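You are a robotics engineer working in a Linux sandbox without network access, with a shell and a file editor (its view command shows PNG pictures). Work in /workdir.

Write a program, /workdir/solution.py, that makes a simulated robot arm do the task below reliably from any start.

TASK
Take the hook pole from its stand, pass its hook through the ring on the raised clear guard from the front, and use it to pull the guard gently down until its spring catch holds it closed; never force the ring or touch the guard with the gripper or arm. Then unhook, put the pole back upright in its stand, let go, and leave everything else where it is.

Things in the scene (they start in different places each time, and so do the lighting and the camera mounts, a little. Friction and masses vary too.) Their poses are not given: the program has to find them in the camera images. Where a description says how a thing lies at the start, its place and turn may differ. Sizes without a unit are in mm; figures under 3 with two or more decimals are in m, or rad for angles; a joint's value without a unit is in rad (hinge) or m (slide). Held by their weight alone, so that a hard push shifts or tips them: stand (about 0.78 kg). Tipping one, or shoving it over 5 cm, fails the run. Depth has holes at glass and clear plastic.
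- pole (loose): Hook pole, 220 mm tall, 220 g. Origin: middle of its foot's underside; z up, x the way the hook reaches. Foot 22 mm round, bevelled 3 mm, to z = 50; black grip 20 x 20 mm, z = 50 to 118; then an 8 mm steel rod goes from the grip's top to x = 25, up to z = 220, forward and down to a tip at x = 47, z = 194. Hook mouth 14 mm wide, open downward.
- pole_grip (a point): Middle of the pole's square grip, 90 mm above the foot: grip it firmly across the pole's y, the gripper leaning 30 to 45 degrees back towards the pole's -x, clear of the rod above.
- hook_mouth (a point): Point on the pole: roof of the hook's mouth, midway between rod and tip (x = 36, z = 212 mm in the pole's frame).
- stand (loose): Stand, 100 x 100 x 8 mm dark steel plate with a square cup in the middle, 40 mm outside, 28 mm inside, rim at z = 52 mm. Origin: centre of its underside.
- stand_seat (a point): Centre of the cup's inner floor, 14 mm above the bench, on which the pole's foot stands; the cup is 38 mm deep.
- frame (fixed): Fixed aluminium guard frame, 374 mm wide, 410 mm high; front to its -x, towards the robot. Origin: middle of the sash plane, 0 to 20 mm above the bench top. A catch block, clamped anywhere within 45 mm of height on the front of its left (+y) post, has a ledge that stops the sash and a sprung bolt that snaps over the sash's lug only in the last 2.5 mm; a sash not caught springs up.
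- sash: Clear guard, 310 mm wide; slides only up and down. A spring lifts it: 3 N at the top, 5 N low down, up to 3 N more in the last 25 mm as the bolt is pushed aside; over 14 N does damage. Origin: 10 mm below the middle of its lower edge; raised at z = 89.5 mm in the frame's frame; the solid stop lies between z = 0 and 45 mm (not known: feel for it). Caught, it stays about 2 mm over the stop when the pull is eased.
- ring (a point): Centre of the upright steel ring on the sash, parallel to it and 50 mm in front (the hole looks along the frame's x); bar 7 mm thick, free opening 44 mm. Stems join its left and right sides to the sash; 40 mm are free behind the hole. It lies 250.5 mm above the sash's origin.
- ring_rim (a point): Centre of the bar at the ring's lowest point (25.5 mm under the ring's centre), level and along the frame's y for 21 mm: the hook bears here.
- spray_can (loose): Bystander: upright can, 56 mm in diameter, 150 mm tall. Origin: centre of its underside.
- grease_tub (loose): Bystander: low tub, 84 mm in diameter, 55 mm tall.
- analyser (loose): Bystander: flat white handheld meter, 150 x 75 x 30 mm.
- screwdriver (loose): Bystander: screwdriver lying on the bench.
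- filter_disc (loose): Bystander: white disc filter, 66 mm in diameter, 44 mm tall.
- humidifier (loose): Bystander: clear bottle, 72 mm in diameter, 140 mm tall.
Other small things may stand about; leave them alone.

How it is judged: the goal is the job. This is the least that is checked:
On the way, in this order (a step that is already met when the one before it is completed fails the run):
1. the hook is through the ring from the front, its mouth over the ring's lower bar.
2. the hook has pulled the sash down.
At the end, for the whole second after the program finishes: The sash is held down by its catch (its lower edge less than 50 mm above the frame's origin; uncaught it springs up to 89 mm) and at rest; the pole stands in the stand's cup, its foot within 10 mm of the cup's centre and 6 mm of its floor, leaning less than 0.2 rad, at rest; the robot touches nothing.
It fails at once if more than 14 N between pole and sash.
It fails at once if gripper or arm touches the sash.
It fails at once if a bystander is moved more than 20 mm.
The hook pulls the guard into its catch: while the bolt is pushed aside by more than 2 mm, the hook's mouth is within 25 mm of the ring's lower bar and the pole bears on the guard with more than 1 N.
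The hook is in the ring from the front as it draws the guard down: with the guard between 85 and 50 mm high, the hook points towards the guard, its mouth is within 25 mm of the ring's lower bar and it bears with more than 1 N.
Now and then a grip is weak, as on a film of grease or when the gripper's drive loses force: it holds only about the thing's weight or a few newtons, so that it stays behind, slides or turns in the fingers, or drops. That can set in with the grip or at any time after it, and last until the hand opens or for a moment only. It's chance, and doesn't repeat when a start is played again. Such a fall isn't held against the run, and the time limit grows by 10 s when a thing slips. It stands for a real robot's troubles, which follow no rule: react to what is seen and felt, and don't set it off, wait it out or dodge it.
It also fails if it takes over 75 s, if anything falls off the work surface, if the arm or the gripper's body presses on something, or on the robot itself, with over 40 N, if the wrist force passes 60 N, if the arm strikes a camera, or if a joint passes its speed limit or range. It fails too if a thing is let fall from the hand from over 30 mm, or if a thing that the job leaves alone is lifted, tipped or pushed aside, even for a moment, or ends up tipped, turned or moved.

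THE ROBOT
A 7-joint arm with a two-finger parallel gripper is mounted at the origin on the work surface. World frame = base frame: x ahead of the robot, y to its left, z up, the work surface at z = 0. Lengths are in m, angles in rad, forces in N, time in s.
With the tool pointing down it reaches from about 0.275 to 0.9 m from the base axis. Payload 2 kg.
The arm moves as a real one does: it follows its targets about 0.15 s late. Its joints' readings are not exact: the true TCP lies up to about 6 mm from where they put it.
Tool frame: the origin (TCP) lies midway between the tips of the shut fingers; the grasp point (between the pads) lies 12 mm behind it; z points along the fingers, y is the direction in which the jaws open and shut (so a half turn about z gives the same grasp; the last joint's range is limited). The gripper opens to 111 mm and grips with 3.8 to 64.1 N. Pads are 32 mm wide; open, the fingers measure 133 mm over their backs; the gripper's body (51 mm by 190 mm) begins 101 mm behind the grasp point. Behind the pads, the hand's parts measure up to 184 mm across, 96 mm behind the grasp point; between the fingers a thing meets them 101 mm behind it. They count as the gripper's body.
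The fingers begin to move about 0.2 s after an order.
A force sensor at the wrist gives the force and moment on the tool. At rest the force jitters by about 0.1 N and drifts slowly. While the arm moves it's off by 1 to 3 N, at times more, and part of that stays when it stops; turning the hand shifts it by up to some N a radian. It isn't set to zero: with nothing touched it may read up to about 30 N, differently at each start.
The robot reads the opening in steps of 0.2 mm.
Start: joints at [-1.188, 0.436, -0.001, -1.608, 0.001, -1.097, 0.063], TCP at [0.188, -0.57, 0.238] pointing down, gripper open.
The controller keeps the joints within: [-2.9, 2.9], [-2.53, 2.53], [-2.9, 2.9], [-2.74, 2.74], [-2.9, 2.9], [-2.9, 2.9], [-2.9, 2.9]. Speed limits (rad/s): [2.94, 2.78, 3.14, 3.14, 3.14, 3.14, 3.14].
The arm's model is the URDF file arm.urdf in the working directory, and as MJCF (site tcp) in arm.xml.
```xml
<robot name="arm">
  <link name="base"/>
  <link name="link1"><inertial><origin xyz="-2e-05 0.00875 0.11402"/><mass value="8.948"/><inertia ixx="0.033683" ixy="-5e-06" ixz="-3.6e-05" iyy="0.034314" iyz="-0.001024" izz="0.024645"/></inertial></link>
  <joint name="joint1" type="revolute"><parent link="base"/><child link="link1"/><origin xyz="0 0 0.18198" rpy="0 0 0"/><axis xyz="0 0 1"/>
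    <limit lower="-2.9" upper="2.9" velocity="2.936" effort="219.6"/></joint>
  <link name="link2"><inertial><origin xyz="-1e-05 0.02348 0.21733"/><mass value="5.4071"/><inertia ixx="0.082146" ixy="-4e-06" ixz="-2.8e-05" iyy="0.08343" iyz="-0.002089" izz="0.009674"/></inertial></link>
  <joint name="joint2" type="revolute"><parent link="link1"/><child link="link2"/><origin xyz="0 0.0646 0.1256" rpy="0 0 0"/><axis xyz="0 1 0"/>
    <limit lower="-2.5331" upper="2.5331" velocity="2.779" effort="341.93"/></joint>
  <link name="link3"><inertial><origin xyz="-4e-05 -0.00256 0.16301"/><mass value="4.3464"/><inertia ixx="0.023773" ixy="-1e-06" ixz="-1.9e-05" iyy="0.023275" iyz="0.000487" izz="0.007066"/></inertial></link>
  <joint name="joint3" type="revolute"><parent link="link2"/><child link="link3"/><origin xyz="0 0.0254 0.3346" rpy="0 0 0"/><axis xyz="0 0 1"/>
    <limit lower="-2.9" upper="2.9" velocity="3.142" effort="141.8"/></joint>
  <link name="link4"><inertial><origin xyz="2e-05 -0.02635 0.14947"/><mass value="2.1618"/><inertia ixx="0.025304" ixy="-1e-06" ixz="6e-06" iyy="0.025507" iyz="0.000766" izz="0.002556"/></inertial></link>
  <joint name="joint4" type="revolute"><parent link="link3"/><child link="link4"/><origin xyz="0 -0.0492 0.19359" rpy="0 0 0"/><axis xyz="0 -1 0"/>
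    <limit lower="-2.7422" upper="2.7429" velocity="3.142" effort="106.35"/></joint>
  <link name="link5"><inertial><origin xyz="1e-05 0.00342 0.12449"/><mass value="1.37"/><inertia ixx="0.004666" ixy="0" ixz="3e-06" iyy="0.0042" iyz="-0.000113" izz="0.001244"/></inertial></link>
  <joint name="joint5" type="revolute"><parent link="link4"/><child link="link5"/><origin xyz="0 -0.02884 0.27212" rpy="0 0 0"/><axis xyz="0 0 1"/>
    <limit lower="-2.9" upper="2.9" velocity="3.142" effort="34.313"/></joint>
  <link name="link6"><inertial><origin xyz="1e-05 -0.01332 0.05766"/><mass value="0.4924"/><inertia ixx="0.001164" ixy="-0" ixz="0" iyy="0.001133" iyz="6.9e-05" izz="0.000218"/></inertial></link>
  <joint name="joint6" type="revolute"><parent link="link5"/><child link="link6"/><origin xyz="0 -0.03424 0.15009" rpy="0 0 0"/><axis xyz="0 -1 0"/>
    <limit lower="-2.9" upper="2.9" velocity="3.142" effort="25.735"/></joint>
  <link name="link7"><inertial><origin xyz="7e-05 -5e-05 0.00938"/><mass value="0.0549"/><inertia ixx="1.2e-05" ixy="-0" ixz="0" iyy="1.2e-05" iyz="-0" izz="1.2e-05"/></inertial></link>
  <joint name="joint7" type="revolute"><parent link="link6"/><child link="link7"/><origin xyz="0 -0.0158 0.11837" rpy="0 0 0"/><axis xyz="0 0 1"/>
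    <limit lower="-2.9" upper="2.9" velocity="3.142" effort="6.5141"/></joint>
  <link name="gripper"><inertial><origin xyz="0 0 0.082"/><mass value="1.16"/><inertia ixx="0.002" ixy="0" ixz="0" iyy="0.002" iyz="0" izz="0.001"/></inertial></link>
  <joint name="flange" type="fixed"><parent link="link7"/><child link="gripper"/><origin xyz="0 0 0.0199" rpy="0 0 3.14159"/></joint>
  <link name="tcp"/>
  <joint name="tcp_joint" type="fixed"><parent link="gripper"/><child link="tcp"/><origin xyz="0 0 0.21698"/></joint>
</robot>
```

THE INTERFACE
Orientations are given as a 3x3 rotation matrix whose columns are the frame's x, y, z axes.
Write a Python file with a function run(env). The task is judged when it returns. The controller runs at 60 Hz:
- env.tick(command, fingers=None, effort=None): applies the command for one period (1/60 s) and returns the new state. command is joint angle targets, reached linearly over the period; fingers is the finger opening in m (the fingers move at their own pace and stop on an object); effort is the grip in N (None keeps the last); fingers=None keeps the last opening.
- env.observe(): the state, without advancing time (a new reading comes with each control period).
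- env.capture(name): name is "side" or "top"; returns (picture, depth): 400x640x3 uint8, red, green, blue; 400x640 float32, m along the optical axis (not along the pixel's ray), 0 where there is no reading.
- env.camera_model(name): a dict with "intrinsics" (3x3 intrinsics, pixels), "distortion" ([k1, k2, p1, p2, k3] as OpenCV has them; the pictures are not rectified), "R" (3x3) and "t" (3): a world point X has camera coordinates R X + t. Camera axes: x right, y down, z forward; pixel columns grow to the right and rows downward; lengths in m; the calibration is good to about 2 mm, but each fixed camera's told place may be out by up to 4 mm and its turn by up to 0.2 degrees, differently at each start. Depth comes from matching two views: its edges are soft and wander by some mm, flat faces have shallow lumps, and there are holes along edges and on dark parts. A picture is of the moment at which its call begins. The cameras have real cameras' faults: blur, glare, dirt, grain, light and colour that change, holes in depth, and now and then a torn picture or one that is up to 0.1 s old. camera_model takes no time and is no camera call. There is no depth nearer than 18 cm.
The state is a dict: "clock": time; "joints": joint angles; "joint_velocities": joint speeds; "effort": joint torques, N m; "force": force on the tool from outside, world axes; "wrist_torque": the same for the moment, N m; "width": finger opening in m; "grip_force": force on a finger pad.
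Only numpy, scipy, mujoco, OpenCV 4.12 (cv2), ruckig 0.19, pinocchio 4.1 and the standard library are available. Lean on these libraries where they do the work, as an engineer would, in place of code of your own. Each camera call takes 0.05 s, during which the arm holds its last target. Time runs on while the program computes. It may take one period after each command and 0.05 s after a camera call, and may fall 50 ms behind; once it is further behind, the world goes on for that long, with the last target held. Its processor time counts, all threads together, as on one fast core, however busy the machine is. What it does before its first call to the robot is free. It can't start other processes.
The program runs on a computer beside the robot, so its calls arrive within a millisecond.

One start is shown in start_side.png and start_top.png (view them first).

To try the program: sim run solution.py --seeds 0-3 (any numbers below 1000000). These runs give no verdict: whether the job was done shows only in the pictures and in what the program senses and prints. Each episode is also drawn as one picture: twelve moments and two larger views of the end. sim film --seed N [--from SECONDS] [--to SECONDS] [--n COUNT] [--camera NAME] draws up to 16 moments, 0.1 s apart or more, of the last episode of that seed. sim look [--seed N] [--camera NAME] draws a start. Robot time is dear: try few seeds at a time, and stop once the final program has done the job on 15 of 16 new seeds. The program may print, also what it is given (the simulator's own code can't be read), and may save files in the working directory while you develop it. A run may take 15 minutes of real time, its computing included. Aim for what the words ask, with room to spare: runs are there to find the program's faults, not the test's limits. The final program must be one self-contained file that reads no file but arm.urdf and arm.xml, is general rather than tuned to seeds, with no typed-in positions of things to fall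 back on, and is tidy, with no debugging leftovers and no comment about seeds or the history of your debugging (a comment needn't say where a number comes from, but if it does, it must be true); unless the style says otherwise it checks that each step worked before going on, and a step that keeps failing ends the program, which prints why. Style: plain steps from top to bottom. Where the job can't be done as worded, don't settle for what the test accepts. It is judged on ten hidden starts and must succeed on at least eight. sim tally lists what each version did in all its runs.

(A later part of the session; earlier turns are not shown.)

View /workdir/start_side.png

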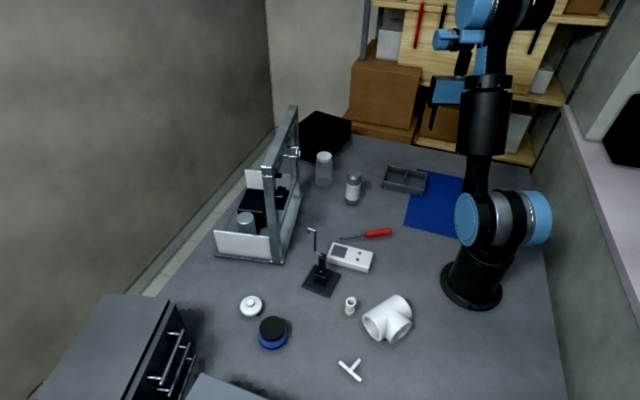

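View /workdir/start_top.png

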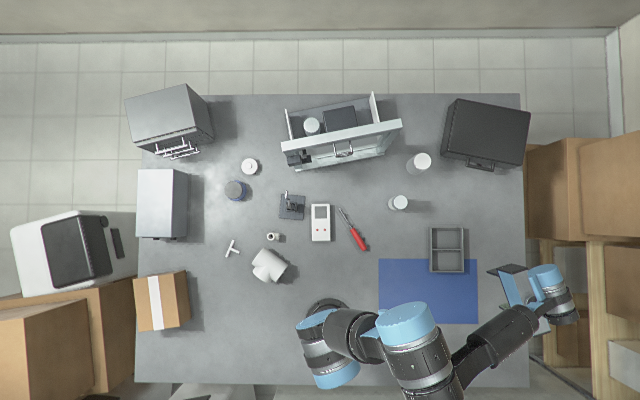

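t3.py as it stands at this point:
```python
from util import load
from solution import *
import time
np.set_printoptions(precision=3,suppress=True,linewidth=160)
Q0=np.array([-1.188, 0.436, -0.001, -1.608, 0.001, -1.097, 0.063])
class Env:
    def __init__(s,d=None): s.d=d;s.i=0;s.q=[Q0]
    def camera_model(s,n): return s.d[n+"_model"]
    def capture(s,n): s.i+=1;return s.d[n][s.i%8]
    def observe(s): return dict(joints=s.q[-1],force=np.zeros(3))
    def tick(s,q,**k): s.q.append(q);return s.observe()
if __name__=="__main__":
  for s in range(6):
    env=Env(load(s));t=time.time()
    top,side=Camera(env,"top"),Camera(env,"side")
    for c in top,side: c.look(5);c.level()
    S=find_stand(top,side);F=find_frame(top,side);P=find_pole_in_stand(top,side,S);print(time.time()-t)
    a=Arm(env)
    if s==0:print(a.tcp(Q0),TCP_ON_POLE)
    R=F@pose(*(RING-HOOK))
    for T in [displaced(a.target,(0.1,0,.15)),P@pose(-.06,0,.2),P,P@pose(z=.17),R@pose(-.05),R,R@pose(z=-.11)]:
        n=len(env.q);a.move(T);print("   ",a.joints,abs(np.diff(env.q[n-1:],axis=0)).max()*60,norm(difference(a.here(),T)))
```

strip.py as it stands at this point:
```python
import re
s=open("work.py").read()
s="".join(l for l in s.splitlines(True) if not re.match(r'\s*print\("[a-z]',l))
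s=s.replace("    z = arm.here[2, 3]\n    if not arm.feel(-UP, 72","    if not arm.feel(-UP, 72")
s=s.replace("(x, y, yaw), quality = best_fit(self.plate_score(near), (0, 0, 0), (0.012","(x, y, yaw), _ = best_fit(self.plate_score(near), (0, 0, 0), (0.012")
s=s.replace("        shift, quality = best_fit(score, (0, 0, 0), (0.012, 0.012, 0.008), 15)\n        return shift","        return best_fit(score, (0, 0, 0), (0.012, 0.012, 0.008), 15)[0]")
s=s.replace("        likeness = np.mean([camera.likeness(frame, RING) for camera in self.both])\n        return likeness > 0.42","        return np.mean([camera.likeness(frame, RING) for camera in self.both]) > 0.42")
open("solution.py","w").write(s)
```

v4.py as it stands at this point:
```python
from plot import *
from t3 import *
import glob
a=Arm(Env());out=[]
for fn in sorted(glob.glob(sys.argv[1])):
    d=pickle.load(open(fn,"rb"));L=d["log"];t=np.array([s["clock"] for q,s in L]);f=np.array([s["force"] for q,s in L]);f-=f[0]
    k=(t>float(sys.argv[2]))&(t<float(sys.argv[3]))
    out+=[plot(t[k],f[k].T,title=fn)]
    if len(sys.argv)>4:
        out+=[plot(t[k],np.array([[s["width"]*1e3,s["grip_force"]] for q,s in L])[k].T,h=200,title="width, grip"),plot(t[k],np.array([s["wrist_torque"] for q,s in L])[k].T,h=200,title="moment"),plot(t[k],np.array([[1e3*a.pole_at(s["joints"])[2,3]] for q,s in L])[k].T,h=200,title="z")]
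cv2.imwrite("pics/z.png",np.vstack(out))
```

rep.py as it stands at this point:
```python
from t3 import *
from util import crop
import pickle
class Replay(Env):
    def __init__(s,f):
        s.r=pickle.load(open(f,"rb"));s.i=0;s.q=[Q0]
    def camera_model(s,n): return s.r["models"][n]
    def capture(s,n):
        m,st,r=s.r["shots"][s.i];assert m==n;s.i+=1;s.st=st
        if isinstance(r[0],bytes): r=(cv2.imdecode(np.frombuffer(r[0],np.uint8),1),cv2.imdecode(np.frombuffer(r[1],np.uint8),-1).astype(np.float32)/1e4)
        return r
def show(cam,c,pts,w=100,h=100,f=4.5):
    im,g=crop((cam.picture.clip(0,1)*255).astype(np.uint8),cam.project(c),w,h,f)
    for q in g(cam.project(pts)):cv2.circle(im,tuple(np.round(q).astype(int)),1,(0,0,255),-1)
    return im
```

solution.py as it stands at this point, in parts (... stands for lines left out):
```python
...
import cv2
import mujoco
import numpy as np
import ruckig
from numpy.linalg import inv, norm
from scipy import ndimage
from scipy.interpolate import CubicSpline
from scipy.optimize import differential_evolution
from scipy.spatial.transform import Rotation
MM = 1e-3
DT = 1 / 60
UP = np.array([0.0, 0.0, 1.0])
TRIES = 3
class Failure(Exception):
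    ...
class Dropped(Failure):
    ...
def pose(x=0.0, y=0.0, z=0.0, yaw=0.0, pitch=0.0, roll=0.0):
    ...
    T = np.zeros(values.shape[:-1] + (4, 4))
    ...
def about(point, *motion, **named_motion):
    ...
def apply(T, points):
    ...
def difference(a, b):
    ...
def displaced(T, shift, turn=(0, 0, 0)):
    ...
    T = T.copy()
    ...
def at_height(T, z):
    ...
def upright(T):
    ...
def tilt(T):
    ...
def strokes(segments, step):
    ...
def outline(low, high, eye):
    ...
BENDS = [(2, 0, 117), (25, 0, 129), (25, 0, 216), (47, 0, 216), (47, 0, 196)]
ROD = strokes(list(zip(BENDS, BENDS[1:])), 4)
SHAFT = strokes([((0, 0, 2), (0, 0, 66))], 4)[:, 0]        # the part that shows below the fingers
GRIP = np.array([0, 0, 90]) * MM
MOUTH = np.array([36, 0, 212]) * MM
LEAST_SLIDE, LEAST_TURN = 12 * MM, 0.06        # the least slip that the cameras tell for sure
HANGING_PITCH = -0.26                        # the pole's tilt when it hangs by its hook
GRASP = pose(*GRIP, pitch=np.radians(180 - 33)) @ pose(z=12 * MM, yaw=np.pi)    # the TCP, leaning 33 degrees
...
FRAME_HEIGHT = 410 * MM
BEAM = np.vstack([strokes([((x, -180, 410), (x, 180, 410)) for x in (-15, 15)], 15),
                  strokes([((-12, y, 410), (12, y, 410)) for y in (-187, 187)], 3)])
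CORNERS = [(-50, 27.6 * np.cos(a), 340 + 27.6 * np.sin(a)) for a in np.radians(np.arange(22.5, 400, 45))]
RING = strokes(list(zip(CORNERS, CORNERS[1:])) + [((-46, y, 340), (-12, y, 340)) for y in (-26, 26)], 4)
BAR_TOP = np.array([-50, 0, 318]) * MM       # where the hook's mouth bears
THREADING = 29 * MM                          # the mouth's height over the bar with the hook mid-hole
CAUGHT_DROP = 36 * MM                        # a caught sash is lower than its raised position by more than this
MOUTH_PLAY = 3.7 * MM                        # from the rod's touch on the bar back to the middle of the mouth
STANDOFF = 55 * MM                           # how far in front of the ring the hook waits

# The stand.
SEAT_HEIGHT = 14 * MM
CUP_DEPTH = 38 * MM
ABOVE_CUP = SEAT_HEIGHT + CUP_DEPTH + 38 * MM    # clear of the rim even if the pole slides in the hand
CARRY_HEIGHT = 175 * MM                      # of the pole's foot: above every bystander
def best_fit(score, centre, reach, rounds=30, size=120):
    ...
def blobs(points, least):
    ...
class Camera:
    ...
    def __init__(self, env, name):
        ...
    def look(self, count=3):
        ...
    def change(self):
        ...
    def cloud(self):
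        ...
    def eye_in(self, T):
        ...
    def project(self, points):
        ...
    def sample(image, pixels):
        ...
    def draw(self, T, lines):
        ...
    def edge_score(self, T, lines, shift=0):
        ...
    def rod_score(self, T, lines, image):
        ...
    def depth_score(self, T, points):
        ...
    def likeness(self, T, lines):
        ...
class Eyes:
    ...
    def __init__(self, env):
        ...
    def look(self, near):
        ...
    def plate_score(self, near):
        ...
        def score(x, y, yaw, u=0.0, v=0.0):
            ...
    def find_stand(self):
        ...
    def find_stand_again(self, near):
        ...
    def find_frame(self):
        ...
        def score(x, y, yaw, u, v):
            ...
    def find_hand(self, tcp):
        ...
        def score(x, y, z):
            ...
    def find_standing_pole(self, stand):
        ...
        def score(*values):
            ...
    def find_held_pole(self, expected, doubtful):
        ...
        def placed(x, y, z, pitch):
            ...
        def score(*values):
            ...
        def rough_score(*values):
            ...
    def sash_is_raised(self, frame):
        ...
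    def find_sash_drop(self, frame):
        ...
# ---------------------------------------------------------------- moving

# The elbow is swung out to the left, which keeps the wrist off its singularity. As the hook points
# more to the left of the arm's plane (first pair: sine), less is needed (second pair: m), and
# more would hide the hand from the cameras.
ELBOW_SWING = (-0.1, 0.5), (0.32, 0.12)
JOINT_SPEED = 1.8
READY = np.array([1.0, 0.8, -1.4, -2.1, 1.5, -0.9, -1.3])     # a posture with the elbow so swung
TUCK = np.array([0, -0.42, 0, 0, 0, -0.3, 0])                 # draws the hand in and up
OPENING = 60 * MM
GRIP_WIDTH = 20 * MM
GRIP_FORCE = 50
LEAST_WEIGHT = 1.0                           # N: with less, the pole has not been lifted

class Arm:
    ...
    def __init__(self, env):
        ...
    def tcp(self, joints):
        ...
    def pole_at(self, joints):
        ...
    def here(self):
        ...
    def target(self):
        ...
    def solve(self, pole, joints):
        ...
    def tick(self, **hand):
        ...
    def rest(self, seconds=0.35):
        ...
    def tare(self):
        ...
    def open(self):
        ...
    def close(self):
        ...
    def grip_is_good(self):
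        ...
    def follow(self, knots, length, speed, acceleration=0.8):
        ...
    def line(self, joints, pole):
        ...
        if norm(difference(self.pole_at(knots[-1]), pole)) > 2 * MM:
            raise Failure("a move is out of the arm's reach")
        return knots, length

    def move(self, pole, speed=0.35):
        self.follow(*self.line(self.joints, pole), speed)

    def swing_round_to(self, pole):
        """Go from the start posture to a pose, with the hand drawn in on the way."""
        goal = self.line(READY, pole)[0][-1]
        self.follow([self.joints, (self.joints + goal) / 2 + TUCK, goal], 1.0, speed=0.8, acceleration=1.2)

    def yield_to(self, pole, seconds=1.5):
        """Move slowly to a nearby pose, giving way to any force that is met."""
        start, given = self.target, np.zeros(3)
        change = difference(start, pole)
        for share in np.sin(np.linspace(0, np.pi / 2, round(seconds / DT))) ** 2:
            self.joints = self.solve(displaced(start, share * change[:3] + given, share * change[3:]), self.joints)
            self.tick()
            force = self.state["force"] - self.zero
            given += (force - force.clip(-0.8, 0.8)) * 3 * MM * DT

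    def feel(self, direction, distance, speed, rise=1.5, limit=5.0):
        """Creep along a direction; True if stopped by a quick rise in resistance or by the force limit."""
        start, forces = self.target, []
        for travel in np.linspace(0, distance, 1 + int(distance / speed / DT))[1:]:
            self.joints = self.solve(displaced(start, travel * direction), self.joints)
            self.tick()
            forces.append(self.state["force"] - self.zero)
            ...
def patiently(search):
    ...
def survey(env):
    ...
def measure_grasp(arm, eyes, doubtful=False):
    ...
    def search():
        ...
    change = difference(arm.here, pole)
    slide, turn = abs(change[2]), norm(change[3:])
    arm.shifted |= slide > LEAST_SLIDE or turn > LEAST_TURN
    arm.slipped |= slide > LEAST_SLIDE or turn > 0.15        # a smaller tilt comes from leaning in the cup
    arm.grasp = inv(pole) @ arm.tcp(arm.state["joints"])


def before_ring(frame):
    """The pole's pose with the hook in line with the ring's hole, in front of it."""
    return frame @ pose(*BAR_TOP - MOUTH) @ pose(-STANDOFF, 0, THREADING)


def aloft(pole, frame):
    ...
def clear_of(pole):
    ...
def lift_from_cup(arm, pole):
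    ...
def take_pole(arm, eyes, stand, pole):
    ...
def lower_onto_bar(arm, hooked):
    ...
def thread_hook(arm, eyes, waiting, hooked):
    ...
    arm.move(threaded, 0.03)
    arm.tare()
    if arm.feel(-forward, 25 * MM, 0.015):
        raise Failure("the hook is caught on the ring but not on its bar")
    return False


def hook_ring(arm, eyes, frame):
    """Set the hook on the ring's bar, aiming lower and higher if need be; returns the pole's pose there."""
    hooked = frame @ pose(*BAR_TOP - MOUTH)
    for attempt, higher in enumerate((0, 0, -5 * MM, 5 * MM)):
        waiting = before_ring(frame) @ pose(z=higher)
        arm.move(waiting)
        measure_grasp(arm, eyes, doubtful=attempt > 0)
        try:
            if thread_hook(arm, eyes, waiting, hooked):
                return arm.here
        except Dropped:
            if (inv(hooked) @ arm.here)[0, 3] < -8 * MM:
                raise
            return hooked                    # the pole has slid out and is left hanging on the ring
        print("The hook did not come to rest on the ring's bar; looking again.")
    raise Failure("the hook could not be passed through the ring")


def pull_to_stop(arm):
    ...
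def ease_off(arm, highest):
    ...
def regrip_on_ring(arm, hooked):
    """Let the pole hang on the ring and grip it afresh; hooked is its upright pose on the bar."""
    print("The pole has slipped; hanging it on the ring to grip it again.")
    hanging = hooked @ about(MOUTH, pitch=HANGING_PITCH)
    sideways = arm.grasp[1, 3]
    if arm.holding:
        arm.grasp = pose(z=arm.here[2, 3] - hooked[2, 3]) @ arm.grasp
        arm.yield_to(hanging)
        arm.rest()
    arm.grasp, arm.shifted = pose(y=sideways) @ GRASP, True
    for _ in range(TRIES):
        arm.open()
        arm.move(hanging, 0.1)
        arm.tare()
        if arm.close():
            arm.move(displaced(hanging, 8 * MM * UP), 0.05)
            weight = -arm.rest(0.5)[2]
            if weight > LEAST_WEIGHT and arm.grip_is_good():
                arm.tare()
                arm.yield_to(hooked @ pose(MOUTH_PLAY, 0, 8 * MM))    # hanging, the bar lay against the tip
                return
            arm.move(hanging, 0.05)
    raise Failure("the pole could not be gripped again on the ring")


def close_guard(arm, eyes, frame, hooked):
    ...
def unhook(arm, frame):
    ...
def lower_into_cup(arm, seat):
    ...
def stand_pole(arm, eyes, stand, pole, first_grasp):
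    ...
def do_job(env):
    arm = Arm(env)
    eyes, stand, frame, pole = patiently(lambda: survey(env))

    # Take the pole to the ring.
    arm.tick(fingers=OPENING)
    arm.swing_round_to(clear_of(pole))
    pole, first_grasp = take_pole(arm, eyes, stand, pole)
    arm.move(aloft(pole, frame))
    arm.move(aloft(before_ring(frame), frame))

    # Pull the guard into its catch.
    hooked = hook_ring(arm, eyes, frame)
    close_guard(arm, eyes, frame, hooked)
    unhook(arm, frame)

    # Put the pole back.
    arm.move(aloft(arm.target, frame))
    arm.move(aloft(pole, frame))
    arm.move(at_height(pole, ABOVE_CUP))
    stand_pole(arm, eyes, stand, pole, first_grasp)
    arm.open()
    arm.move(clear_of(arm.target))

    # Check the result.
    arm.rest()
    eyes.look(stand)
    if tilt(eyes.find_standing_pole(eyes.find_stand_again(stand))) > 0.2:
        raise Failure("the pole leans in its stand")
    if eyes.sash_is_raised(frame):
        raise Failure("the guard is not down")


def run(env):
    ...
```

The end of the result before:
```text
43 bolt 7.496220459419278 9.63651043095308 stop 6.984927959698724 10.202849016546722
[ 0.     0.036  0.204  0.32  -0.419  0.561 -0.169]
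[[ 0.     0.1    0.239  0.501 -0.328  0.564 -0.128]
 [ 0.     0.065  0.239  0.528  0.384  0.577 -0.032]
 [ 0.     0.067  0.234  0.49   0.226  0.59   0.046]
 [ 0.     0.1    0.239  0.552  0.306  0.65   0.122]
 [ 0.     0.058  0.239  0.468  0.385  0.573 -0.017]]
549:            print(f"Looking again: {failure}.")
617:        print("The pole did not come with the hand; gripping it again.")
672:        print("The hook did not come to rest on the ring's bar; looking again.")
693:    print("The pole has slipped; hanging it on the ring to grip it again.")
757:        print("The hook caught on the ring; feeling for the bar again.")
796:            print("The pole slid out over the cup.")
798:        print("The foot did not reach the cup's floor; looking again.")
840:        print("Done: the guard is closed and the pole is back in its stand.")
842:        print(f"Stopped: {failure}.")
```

```bash
cd /workdir; cat > t14.py <<'E'
from t3 import *
import solution
from multiprocessing import Pool
H=np.array([(x,y,z) for x in(-.026,.026) for y,z in((-.095,-.113),(.095,-.113),(-.095,-.215),(.095,-.215),(-.045,0),(.045,0),(0,0))])
def work(tuck):
  rng=np.random.default_rng(0);o=[];solution.TUCK=np.array(tuck)
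  for i in range(220):
    sd=rng.choice([-1,1]);F=pose(rng.uniform(.56,.71),rng.uniform(-.17,.17),0.01,rng.uniform(-.2,.2));P=pose(rng.uniform(.32,.6),sd*rng.uniform(.18,.42),.014,rng.uniform(-.3,.3))
    p=(inv(F)@P)[:2,3]
    if p[0]>-.06 or (p[0]>-.12 and abs(p[1])<.26):continue
    env=Env();a=Arm(env);a.swing_round_to(clear_of(P));n=len(env.q);X=np.array([apply(a.tcp(q),H) for q in env.q[::2]]);Y=apply(inv(F),X.reshape(-1,3))
    d=norm(np.maximum(np.maximum([-.06,-.19,0]-Y,Y-[.2,.19,.41]),0),axis=1).min()
    rod=apply(P,ROD[:,0]);dp=norm(X.reshape(-1,1,3)-rod,axis=2).min();q=np.array(env.q)
    o.append((d,dp,X[:,:,2].min(),np.hypot(X[...,0],X[...,1]).min(),-abs(q[:,3]).max(),-abs(q[:,5]).max(),-n/60,*P[:2,3],*F[:2,3]))
  o=np.array(o);return tuck,o.min(0)[:7],o[o[:,0].argmin()][7:]
for r in Pool(4).map(work,[[0,a,0,b,0,c,0] for a in(-.42,-.6,-.8) for b in(0,-.2) for c in(-.3,-.6)]):print(*r)
E
OMP_NUM_THREADS=1 python3 t14.py
```

```text
[0, -0.42, 0, 0, 0, -0.3, 0] [ 0.     0.036  0.204  0.148 -2.386 -1.449 -2.667] [ 0.528  0.384  0.577 -0.032]
[0, -0.42, 0, 0, 0, -0.6, 0] [ 0.018  0.058  0.203  0.148 -2.386 -1.748 -2.667] [0.507 0.396 0.565 0.106]
[0, -0.42, 0, -0.2, 0, -0.3, 0] [ 0.024  0.049  0.171  0.139 -2.386 -1.449 -2.667] [0.507 0.396 0.565 0.106]
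[0, -0.42, 0, -0.2, 0, -0.6, 0] [ 0.06   0.064  0.174  0.064 -2.386 -1.748 -2.667] [0.507 0.396 0.565 0.106]
[0, -0.6, 0, 0, 0, -0.3, 0] [ 0.     0.043  0.204  0.148 -2.386 -1.449 -2.667] [ 0.528  0.384  0.577 -0.032]
[0, -0.6, 0, 0, 0, -0.6, 0] [ 0.039  0.062  0.203  0.118 -2.386 -1.748 -2.667] [0.507 0.396 0.565 0.106]
[0, -0.6, 0, -0.2, 0, -0.3, 0] [ 0.03   0.052  0.173  0.12  -2.386 -1.449 -2.667] [0.507 0.396 0.565 0.106]
[0, -0.6, 0, -0.2, 0, -0.6, 0] [ 0.073  0.066  0.178  0.072 -2.386 -1.748 -2.667] [0.507 0.396 0.565 0.106]
[0, -0.8, 0, 0, 0, -0.3, 0] [ 0.     0.049  0.203  0.128 -2.386 -1.449 -2.667] [0.507 0.396 0.565 0.106]
[0, -0.8, 0, 0, 0, -0.6, 0] [ 0.053  0.066  0.202  0.07  -2.386 -1.748 -2.667] [0.507 0.396 0.565 0.106]
[0, -0.8, 0, -0.2, 0, -0.3, 0] [ 0.039  0.055  0.173  0.09  -2.386 -1.449 -2.667] [0.507 0.396 0.565 0.106]
[0, -0.8, 0, -0.2, 0, -0.6, 0] [ 0.074  0.069  0.176  0.033 -2.386 -1.748 -2.667] [0.507 0.396 0.565 0.106]
```

```bash
cd /workdir; python3 - <<'E'
s=open("work.py").read()
def rep(a,b):
    global s
    assert a in s,a
    s=s.replace(a,b)
i=s.index("    def swing_round_to");j=s.index("    def yield_to")
s=s[:i]+'''    def swing_to_front(self):
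        """Go from the start posture to one close in front of the base, with the hand drawn in on the way."""
        self.follow([self.joints, (self.joints + READY) / 2 + TUCK, READY], 1.0, speed=0.9, acceleration=1.4)

'''+s[j:]
rep("    arm.swing_round_to(clear_of(pole))\n","    arm.swing_to_front()\n    arm.move(clear_of(pole))\n")
from t3 import *
a=Arm(Env());q=a.line(READY,pose(.39,0,.22))[0][-1];print(q)
rep("np.array([1.0, 0.8, -1.4, -2.1, 1.5, -0.9, -1.3])     # a posture with the elbow so swung","np.array(%s)    # the elbow so swung, the hand in front"%[round(float(v),3) for v in q])
open("work.py","w").write(s)
E
python3 strip.py; sed -i 's/a.swing_round_to(clear_of(P));n=len(env.q);/a.swing_to_front();a.move(clear_of(P));n=len(env.q);/; s/if p\[0\]>-.06 or/if np.hypot(*P[:2,3])<.42 or p[0]>-.06 or/; s/for a in(-.42,-.6,-.8) for b in(0,-.2) for c in(-.3,-.6)/for a in(-.2,-.42) for b in(0,) for c in(0,-.3)/; s/-n\/60,/-n\/60,-abs(np.diff(q,axis=0)).max()*60,/; s/\[:7\]/[:8]/; s/\[7:\]/[8:]/' t14.py; OMP_NUM_THREADS=1 python3 t14.py
```

```text
[ 1.437  0.665 -1.772 -2.19   1.2   -0.804 -0.957]
[0, -0.2, 0, 0, 0, 0, 0] [ 0.039  0.019  0.235  0.177 -2.301 -1.197 -4.65  -1.828] [ 0.389  0.19   0.561 -0.159]
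[0, -0.2, 0, 0, 0, -0.3, 0] [ 0.049  0.038  0.234  0.177 -2.301 -1.268 -4.65  -1.828] [ 0.389  0.19   0.561 -0.159]
[0, -0.42, 0, 0, 0, 0, 0] [ 0.038  0.07   0.239  0.177 -2.301 -1.197 -4.65  -1.828] [ 0.389  0.19   0.561 -0.159]
[0, -0.42, 0, 0, 0, -0.3, 0] [ 0.049  0.071  0.239  0.177 -2.301 -1.268 -4.65  -1.828] [ 0.389  0.19   0.561 -0.159]
```

```bash
cd /workdir; sim run solution.py --seeds 100-107 | grep -v printed
```

```text
seed 100: ran (47.83 s, 1.28 s of it while the program computed)
  peaks (forces smoothed over 0.04 s; joint_speed as a share of its limit): {'wrist_N': 6.68, 'joint_speed': 0.62}
    Done: the guard is closed and the pole is back in its stand.
seed 101: ran (46.56 s, 1.32 s of it while the program computed)
  peaks (forces smoothed over 0.04 s; joint_speed as a share of its limit): {'wrist_N': 9.45, 'joint_speed': 0.62}
    Done: the guard is closed and the pole is back in its stand.
seed 102: ran (46.57 s, 1.4 s of it while the program computed)
  peaks (forces smoothed over 0.04 s; joint_speed as a share of its limit): {'wrist_N': 13.13, 'joint_speed': 0.62}
    Done: the guard is closed and the pole is back in its stand.
seed 103: stopped at 75.00 s: out of time (75.0 s, 0.9 s of it while the program computed)
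  peaks (forces smoothed over 0.04 s; joint_speed as a share of its limit): {'wrist_N': 16.52, 'joint_speed': 0.62}
    The pole has slipped; hanging it on the ring to grip it again.
    The pole has slipped; hanging it on the ring to grip it again.
    The pole has slipped; hanging it on the ring to grip it again.
seed 104: ran (46.16 s, 1.31 s of it while the program computed)
  peaks (forces smoothed over 0.04 s; joint_speed as a share of its limit): {'wrist_N': 7.55, 'joint_speed': 0.62}
    Done: the guard is closed and the pole is back in its stand.
seed 105: ran (44.9 s, 1.35 s of it while the program computed)
  peaks (forces smoothed over 0.04 s; joint_speed as a share of its limit): {'wrist_N': 9.17, 'joint_speed': 0.62}
    Done: the guard is closed and the pole is back in its stand.
seed 106: ran (43.83 s, 1.24 s of it while the program computed)
  peaks (forces smoothed over 0.04 s; joint_speed as a share of its limit): {'wrist_N': 6.28, 'joint_speed': 0.62}
    Done: the guard is closed and the pole is back in its stand.
seed 107: ran (45.15 s, 1.42 s of it while the program computed)
  peaks (forces smoothed over 0.04 s; joint_speed as a share of its limit): {'wrist_N': 8.35, 'joint_speed': 0.62}
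    Done: the guard is closed and the pole is back in its stand.
seed 100 drawn, picture: /workdir/pics/film_67_100.png
seed 101 drawn, picture: /workdir/pics/film_67_101.png
seed 102 drawn, picture: /workdir/pics/film_67_102.png
seed 103 drawn, picture: /workdir/pics/film_67_103.png
seed 104 drawn, picture: /workdir/pics/film_67_104.png
seed 105 drawn, picture: /workdir/pics/film_67_105.png
seed 106 drawn, picture: /workdir/pics/film_67_106.png
seed 107 drawn, picture: /workdir/pics/film_67_107.png
8 run
```

```bash
cd /workdir; mv data/r_* old/; cat work.py wrap.py > dev.py; sim run dev.py --seeds 102-103 | grep -v printed; python3 v4.py "data/r_*" 6 48
```

View /workdir/pics/film_67_103.png

View /workdir/pics/z.png

```text
seed 102: ran (46.27 s, 2.2 s of it while the program computed)
  peaks (forces smoothed over 0.04 s; joint_speed as a share of its limit): {'wrist_N': 9.31, 'joint_speed': 0.62}
      0.9 stand [0.4328, 0.2013] -0.0594 -2.2774 60.1513
      1.0 frame 0.6652 0.0155 0.0144 -0.0765 1.6523 0.8218 84.7095
      1.2 pole -0.0034 0.004 0.1782 41.6231 [-0.0037, 0.0039, 0.2681, -0.0032, 0.0431] 42.3559
      6.3 hand [0.0003, -0.0001, -0.0] 85.1183
      7.4 width 0.0197
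      8.3 weight 2.1812 49.8059
     12.7 held 0.0038 0.0037 38.1944 [0.0035, 0.0038, 0.0008, 0.0099] 38.6134
     16.8 touch True 0.0048
     19.7 bar True -0.0003
     23.5 bolt 0.0543
     28.8 eased 0.0056
     37.5 held -0.0046 0.0016 39.5274 [-0.0051, 0.0011, -0.0055, 0.01] 40.3801
     41.6 floor True 0.0001 [-1.3735, -0.3423, 5.6312]
     44.3 stand moved -0.0008 0.0059 -0.0117 60.9799
     44.4 pole -0.0039 -0.0007 0.2089 46.1439 [-0.004, 0.0026, 0.2886, -0.0053, 0.0307] 46.826
     44.4 ring likeness 0.0964
     44.4 Done: the guard is closed and the pole is back in its stand.
    log 073322_0.0072
seed 103: ran (80.31 s, 1.82 s of it while the program computed)
  peaks (forces smoothed over 0.04 s; joint_speed as a share of its limit): {'wrist_N': 15.13, 'joint_speed': 0.62}
      0.9 stand [0.4174, -0.1808] 1.0575 -1.0523 61.3689
      1.0 frame 0.5531 0.0409 0.0006 0.1506 -0.4118 0.1772 89.5582
      1.2 pole -0.0007 0.0016 -0.1165 45.9168 [-0.002, 0.004, -0.0037, 0.0098, 0.0347] 46.6901
      6.6 hand [-0.0006, 0.0053, 0.0011] 73.9398
      7.9 width 0.02
      8.8 weight 2.2857 49.4649
     13.3 held 0.0027 0.0031 33.1834 [0.0003, 0.0026, -0.0061, 0.0318] 36.6078
     16.8 touch True 0.0019
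     19.5 bar True 0.0024
     23.7 bolt 0.0596
     30.2 eased 0.0809
     31.5 ring likeness 0.5892
     31.5 The pole has slipped; hanging it on the ring to grip it again.
     35.6 width 0.0197
     36.4 weight 2.4863
     39.1 bar True 0.0033
     43.3 bolt 0.0593
     49.5 eased 0.0773
     50.9 ring likeness 0.6166
     50.9 The pole has slipped; hanging it on the ring to grip it again.
     54.9 width 0.0197
     55.8 weight 2.1965
     58.7 bar True -0.0002
     62.9 bolt 0.0593
     69.2 eased 0.0792
     70.5 ring likeness 0.6161
     70.5 The pole has slipped; hanging it on the ring to grip it again.
     74.5 width 0.0197
     75.4 weight 2.3526
     78.3 bar True -0.0002
     78.3 Stopped: the catch does not hold the sash.
    log 073347_0.0132
seed 102 drawn, picture: /workdir/pics/film_69_102.png
seed 103 drawn, picture: /workdir/pics/film_69_103.png
2 run
```

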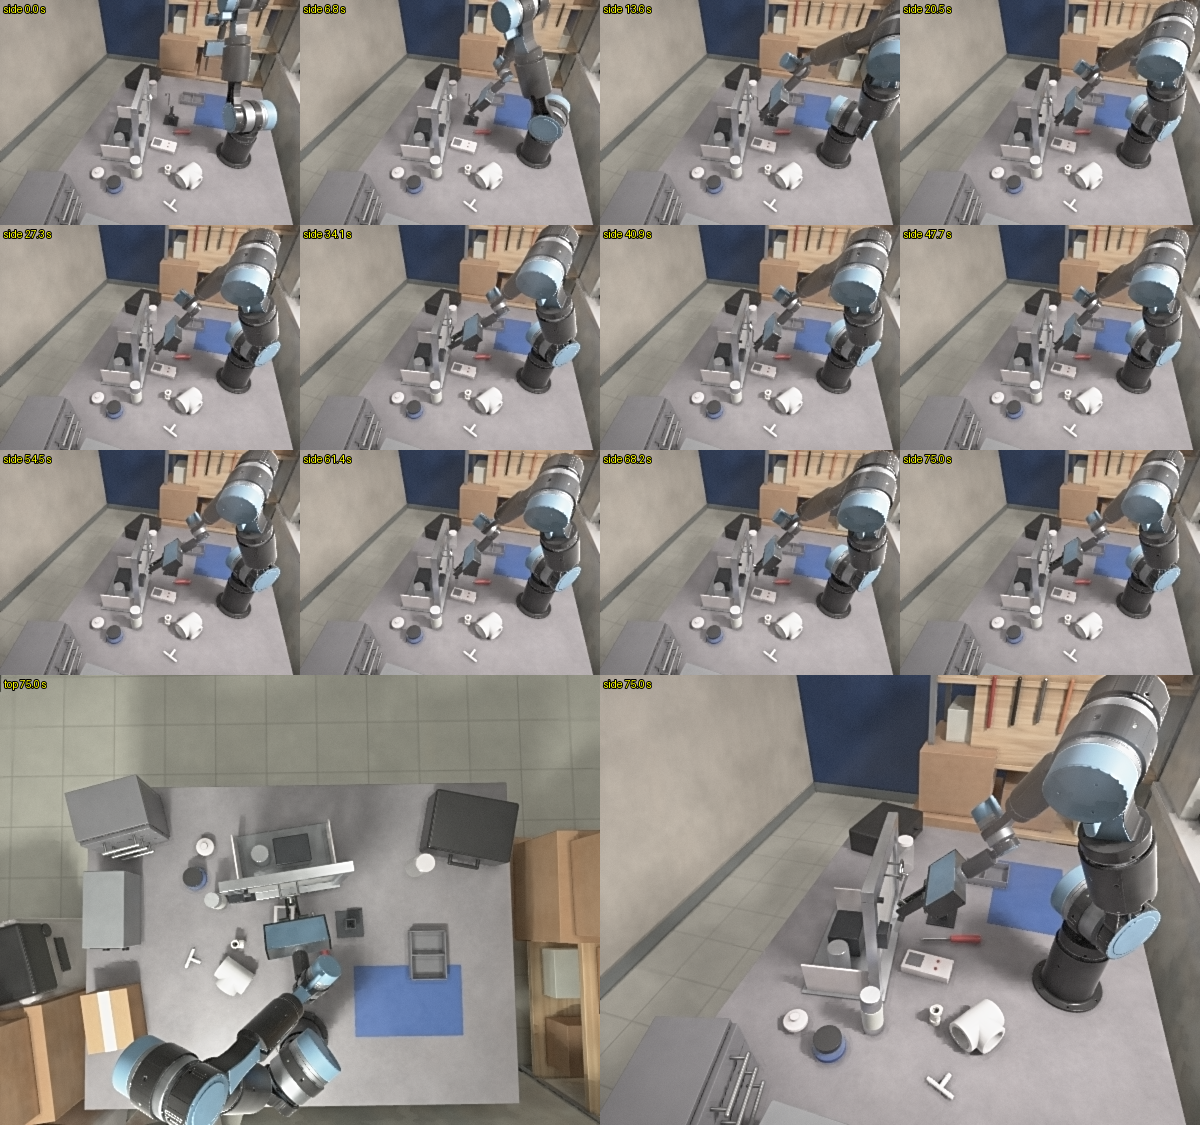

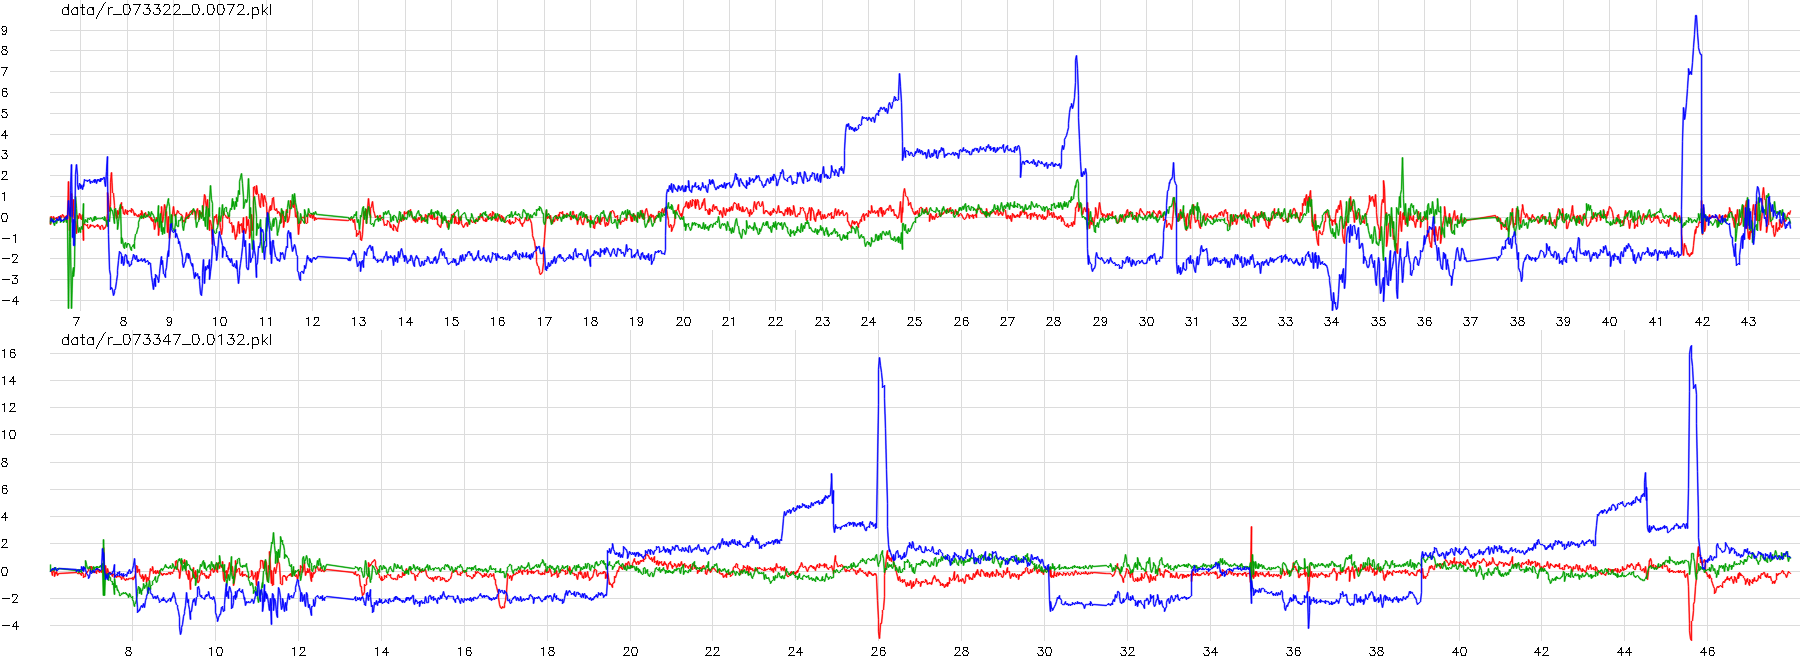

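```bash
cd /workdir; python3 - <<'E'
s=open("work.py").read()
def rep(a,b):
    global s
    assert a in s,a
    s=s.replace(a,b)
def between(a,b,new):
    global s
    i=s.index(a);j=s.index(b,i);s=s[:i]+new+s[j:]
between("def before_ring","def aloft",'''def plan_pull(frame, points):
    """The pole's pose on the raised bar, leaning sideways no more than keeps its foot off things below."""
    def hits(hooked):
        x, y, z = apply(inv(displaced(hooked, -LONGEST_PULL * UP)), points).T
        return max(((np.hypot(x, y) < 24 * MM) & (z > -5 * MM) & (z < 100 * MM)).sum(), 2)
    rolls = sorted(np.linspace(-0.4, 0.4, 17), key=abs)
    return min((frame @ pose(*BAR_TOP, roll=roll) @ pose(*-MOUTH) for roll in rolls), key=hits)


def before_ring(hooked):
    """The pole's pose with the hook in line with the ring's hole, in front of it."""
    return displaced(hooked @ pose(-STANDOFF), THREADING * UP)


''')
rep("CAUGHT_DROP =","LONGEST_PULL = 91 * MM\nCAUGHT_DROP =")
rep("def hook_ring(arm, eyes, frame):","def hook_ring(arm, eyes, hooked):")
rep("    hooked = frame @ pose(*BAR_TOP - MOUTH)\n","")
rep("waiting = before_ring(frame) @ pose(z=higher)","waiting = displaced(before_ring(hooked), higher * UP)")
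rep("aloft(before_ring(frame), frame)","aloft(before_ring(hooked), frame)")
rep("hook_ring(arm, eyes, frame)","hook_ring(arm, eyes, hooked)")
rep("lambda: survey(env))\n","lambda: survey(env))\n    hooked = plan_pull(frame, eyes.top.cloud())\n")
rep("    hanging = hooked @ about(MOUTH, pitch=HANGING_PITCH)","    hanging = upright(hooked @ pose(*MOUTH)) @ pose(pitch=HANGING_PITCH) @ pose(*-MOUTH)")
rep("hooked is its upright pose on the bar","hooked is its pose for pulling")
rep("arm.yield_to(hooked @ pose(MOUTH_PLAY, 0, 8 * MM))    # hanging, the bar lay against the tip","# Hanging, the hook's tip lay against the bar.\n                arm.yield_to(displaced(hooked @ pose(MOUTH_PLAY), 8 * MM * UP))")
between("    def yield_to","    def feel",'''    def yield_to(self, pole, seconds=1.5):
        """Swing the pole slowly about its hook to a nearby pose, giving way to any force that is met."""
        start, given = self.target @ pose(*MOUTH), np.zeros(3)
        change = difference(start, pole @ pose(*MOUTH))
        for share in np.sin(np.linspace(0, np.pi / 2, round(seconds / DT))) ** 2:
            mouth = displaced(start, share * change[:3] + given, share * change[3:])
            self.joints = self.solve(mouth @ pose(*-MOUTH), self.joints)
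            self.tick()
            force = self.state["force"] - self.zero
            given += (force - force.clip(-0.8, 0.8)) * 3 * MM * DT

''')
open("work.py","w").write(s)
E
python3 strip.py; cat > t15.py <<'E'
from rep import *
import glob,solution
seen=set()
for fn in sorted(glob.glob("old/r_*")+glob.glob("data/r_*")):
    if fn[-10:] in seen: continue
    seen.add(fn[-10:]);env=Replay(fn);e,S,F,P=survey(env);H=plan_pull(F,e.top.cloud());print(fn[-10:-4],round(H[2,1],2),end="; ")
print()
rng=np.random.default_rng(0);o=[]
for i in range(150):
    sd=rng.choice([-1,1]);F=pose(rng.uniform(.545,.7),rng.uniform(-.17,.17),0.0,rng.uniform(-.2,.2));P=pose(rng.uniform(.36,.5),sd*rng.uniform(.22,.42),.014,rng.uniform(-.3,.3));r=rng.choice([-.4,-.2,0,.2,.4])
    H=F@pose(*BAR_TOP,roll=r)@pose(*-MOUTH);env=Env();a=Arm(env)
    try:
        a.swing_to_front();a.move(aloft(P,F));a.move(aloft(before_ring(H),F));n=len(env.q)
        for T in(before_ring(H),H,displaced(H,-.091*UP),displaced(H@pose(-.055),-.062*UP),aloft(before_ring(H),F)):a.move(T)
    except Failure as f:print("FAIL",F[:2,3],r,f);continue
    q=np.array(env.q[n:]);o.append((r,abs(q[:,5]).min(),*abs(q).max(0)))
o=np.array(o)
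for r in(-.4,-.2,0,.2,.4):k=o[:,0]==r;print(r,o[k,1].min(),o[k,2:].max(0))
E
OMP_NUM_THREADS=1 python3 t15.py
```

```text
0.0072 0.0; 0.0132 -0.15; 0.0121 0.0; 0.0146 0.0; 0.0063 0.0; 0.0135 0.0; 0.0090 0.0; 0.0247 0.0; 0.0112 0.0; 0.0179 0.0; 0.0048 0.0; 0.0149 0.0; 0.0251 0.0; 0.0196 0.0; 0.0007 0.0; 0.0215 0.0; 0.0181 0.0; 0.0123 0.0; 0.0314 0.05; 0.0157 0.0; 0.0113 0.0; 0.0005 0.0; 0.0042 0.0; 0.0160 0.0; 0.0066 0.0; 0.0170 0.0; 0.0263 0.0; 0.0180 0.0; 
FAIL [ 0.605 -0.149] -0.4 a move is outside the joints' range
FAIL [ 0.62  -0.108] -0.4 a move is outside the joints' range
FAIL [ 0.604 -0.059] -0.4 a move is out of the arm's reach
-0.4 0.12271318397195713 [1.732 1.041 1.429 2.403 2.434 0.498 2.79 ]
-0.2 0.2576837314565298 [1.715 1.03  1.56  2.377 2.059 0.614 2.268]
0 0.376904863834503 [1.586 1.013 1.598 2.38  2.012 0.802 2.089]
0.2 0.5706133384371944 [1.466 1.004 1.61  2.397 2.026 0.985 1.949]
0.4 0.7524095852202708 [1.413 0.999 1.589 2.437 2.113 1.147 1.832]
```

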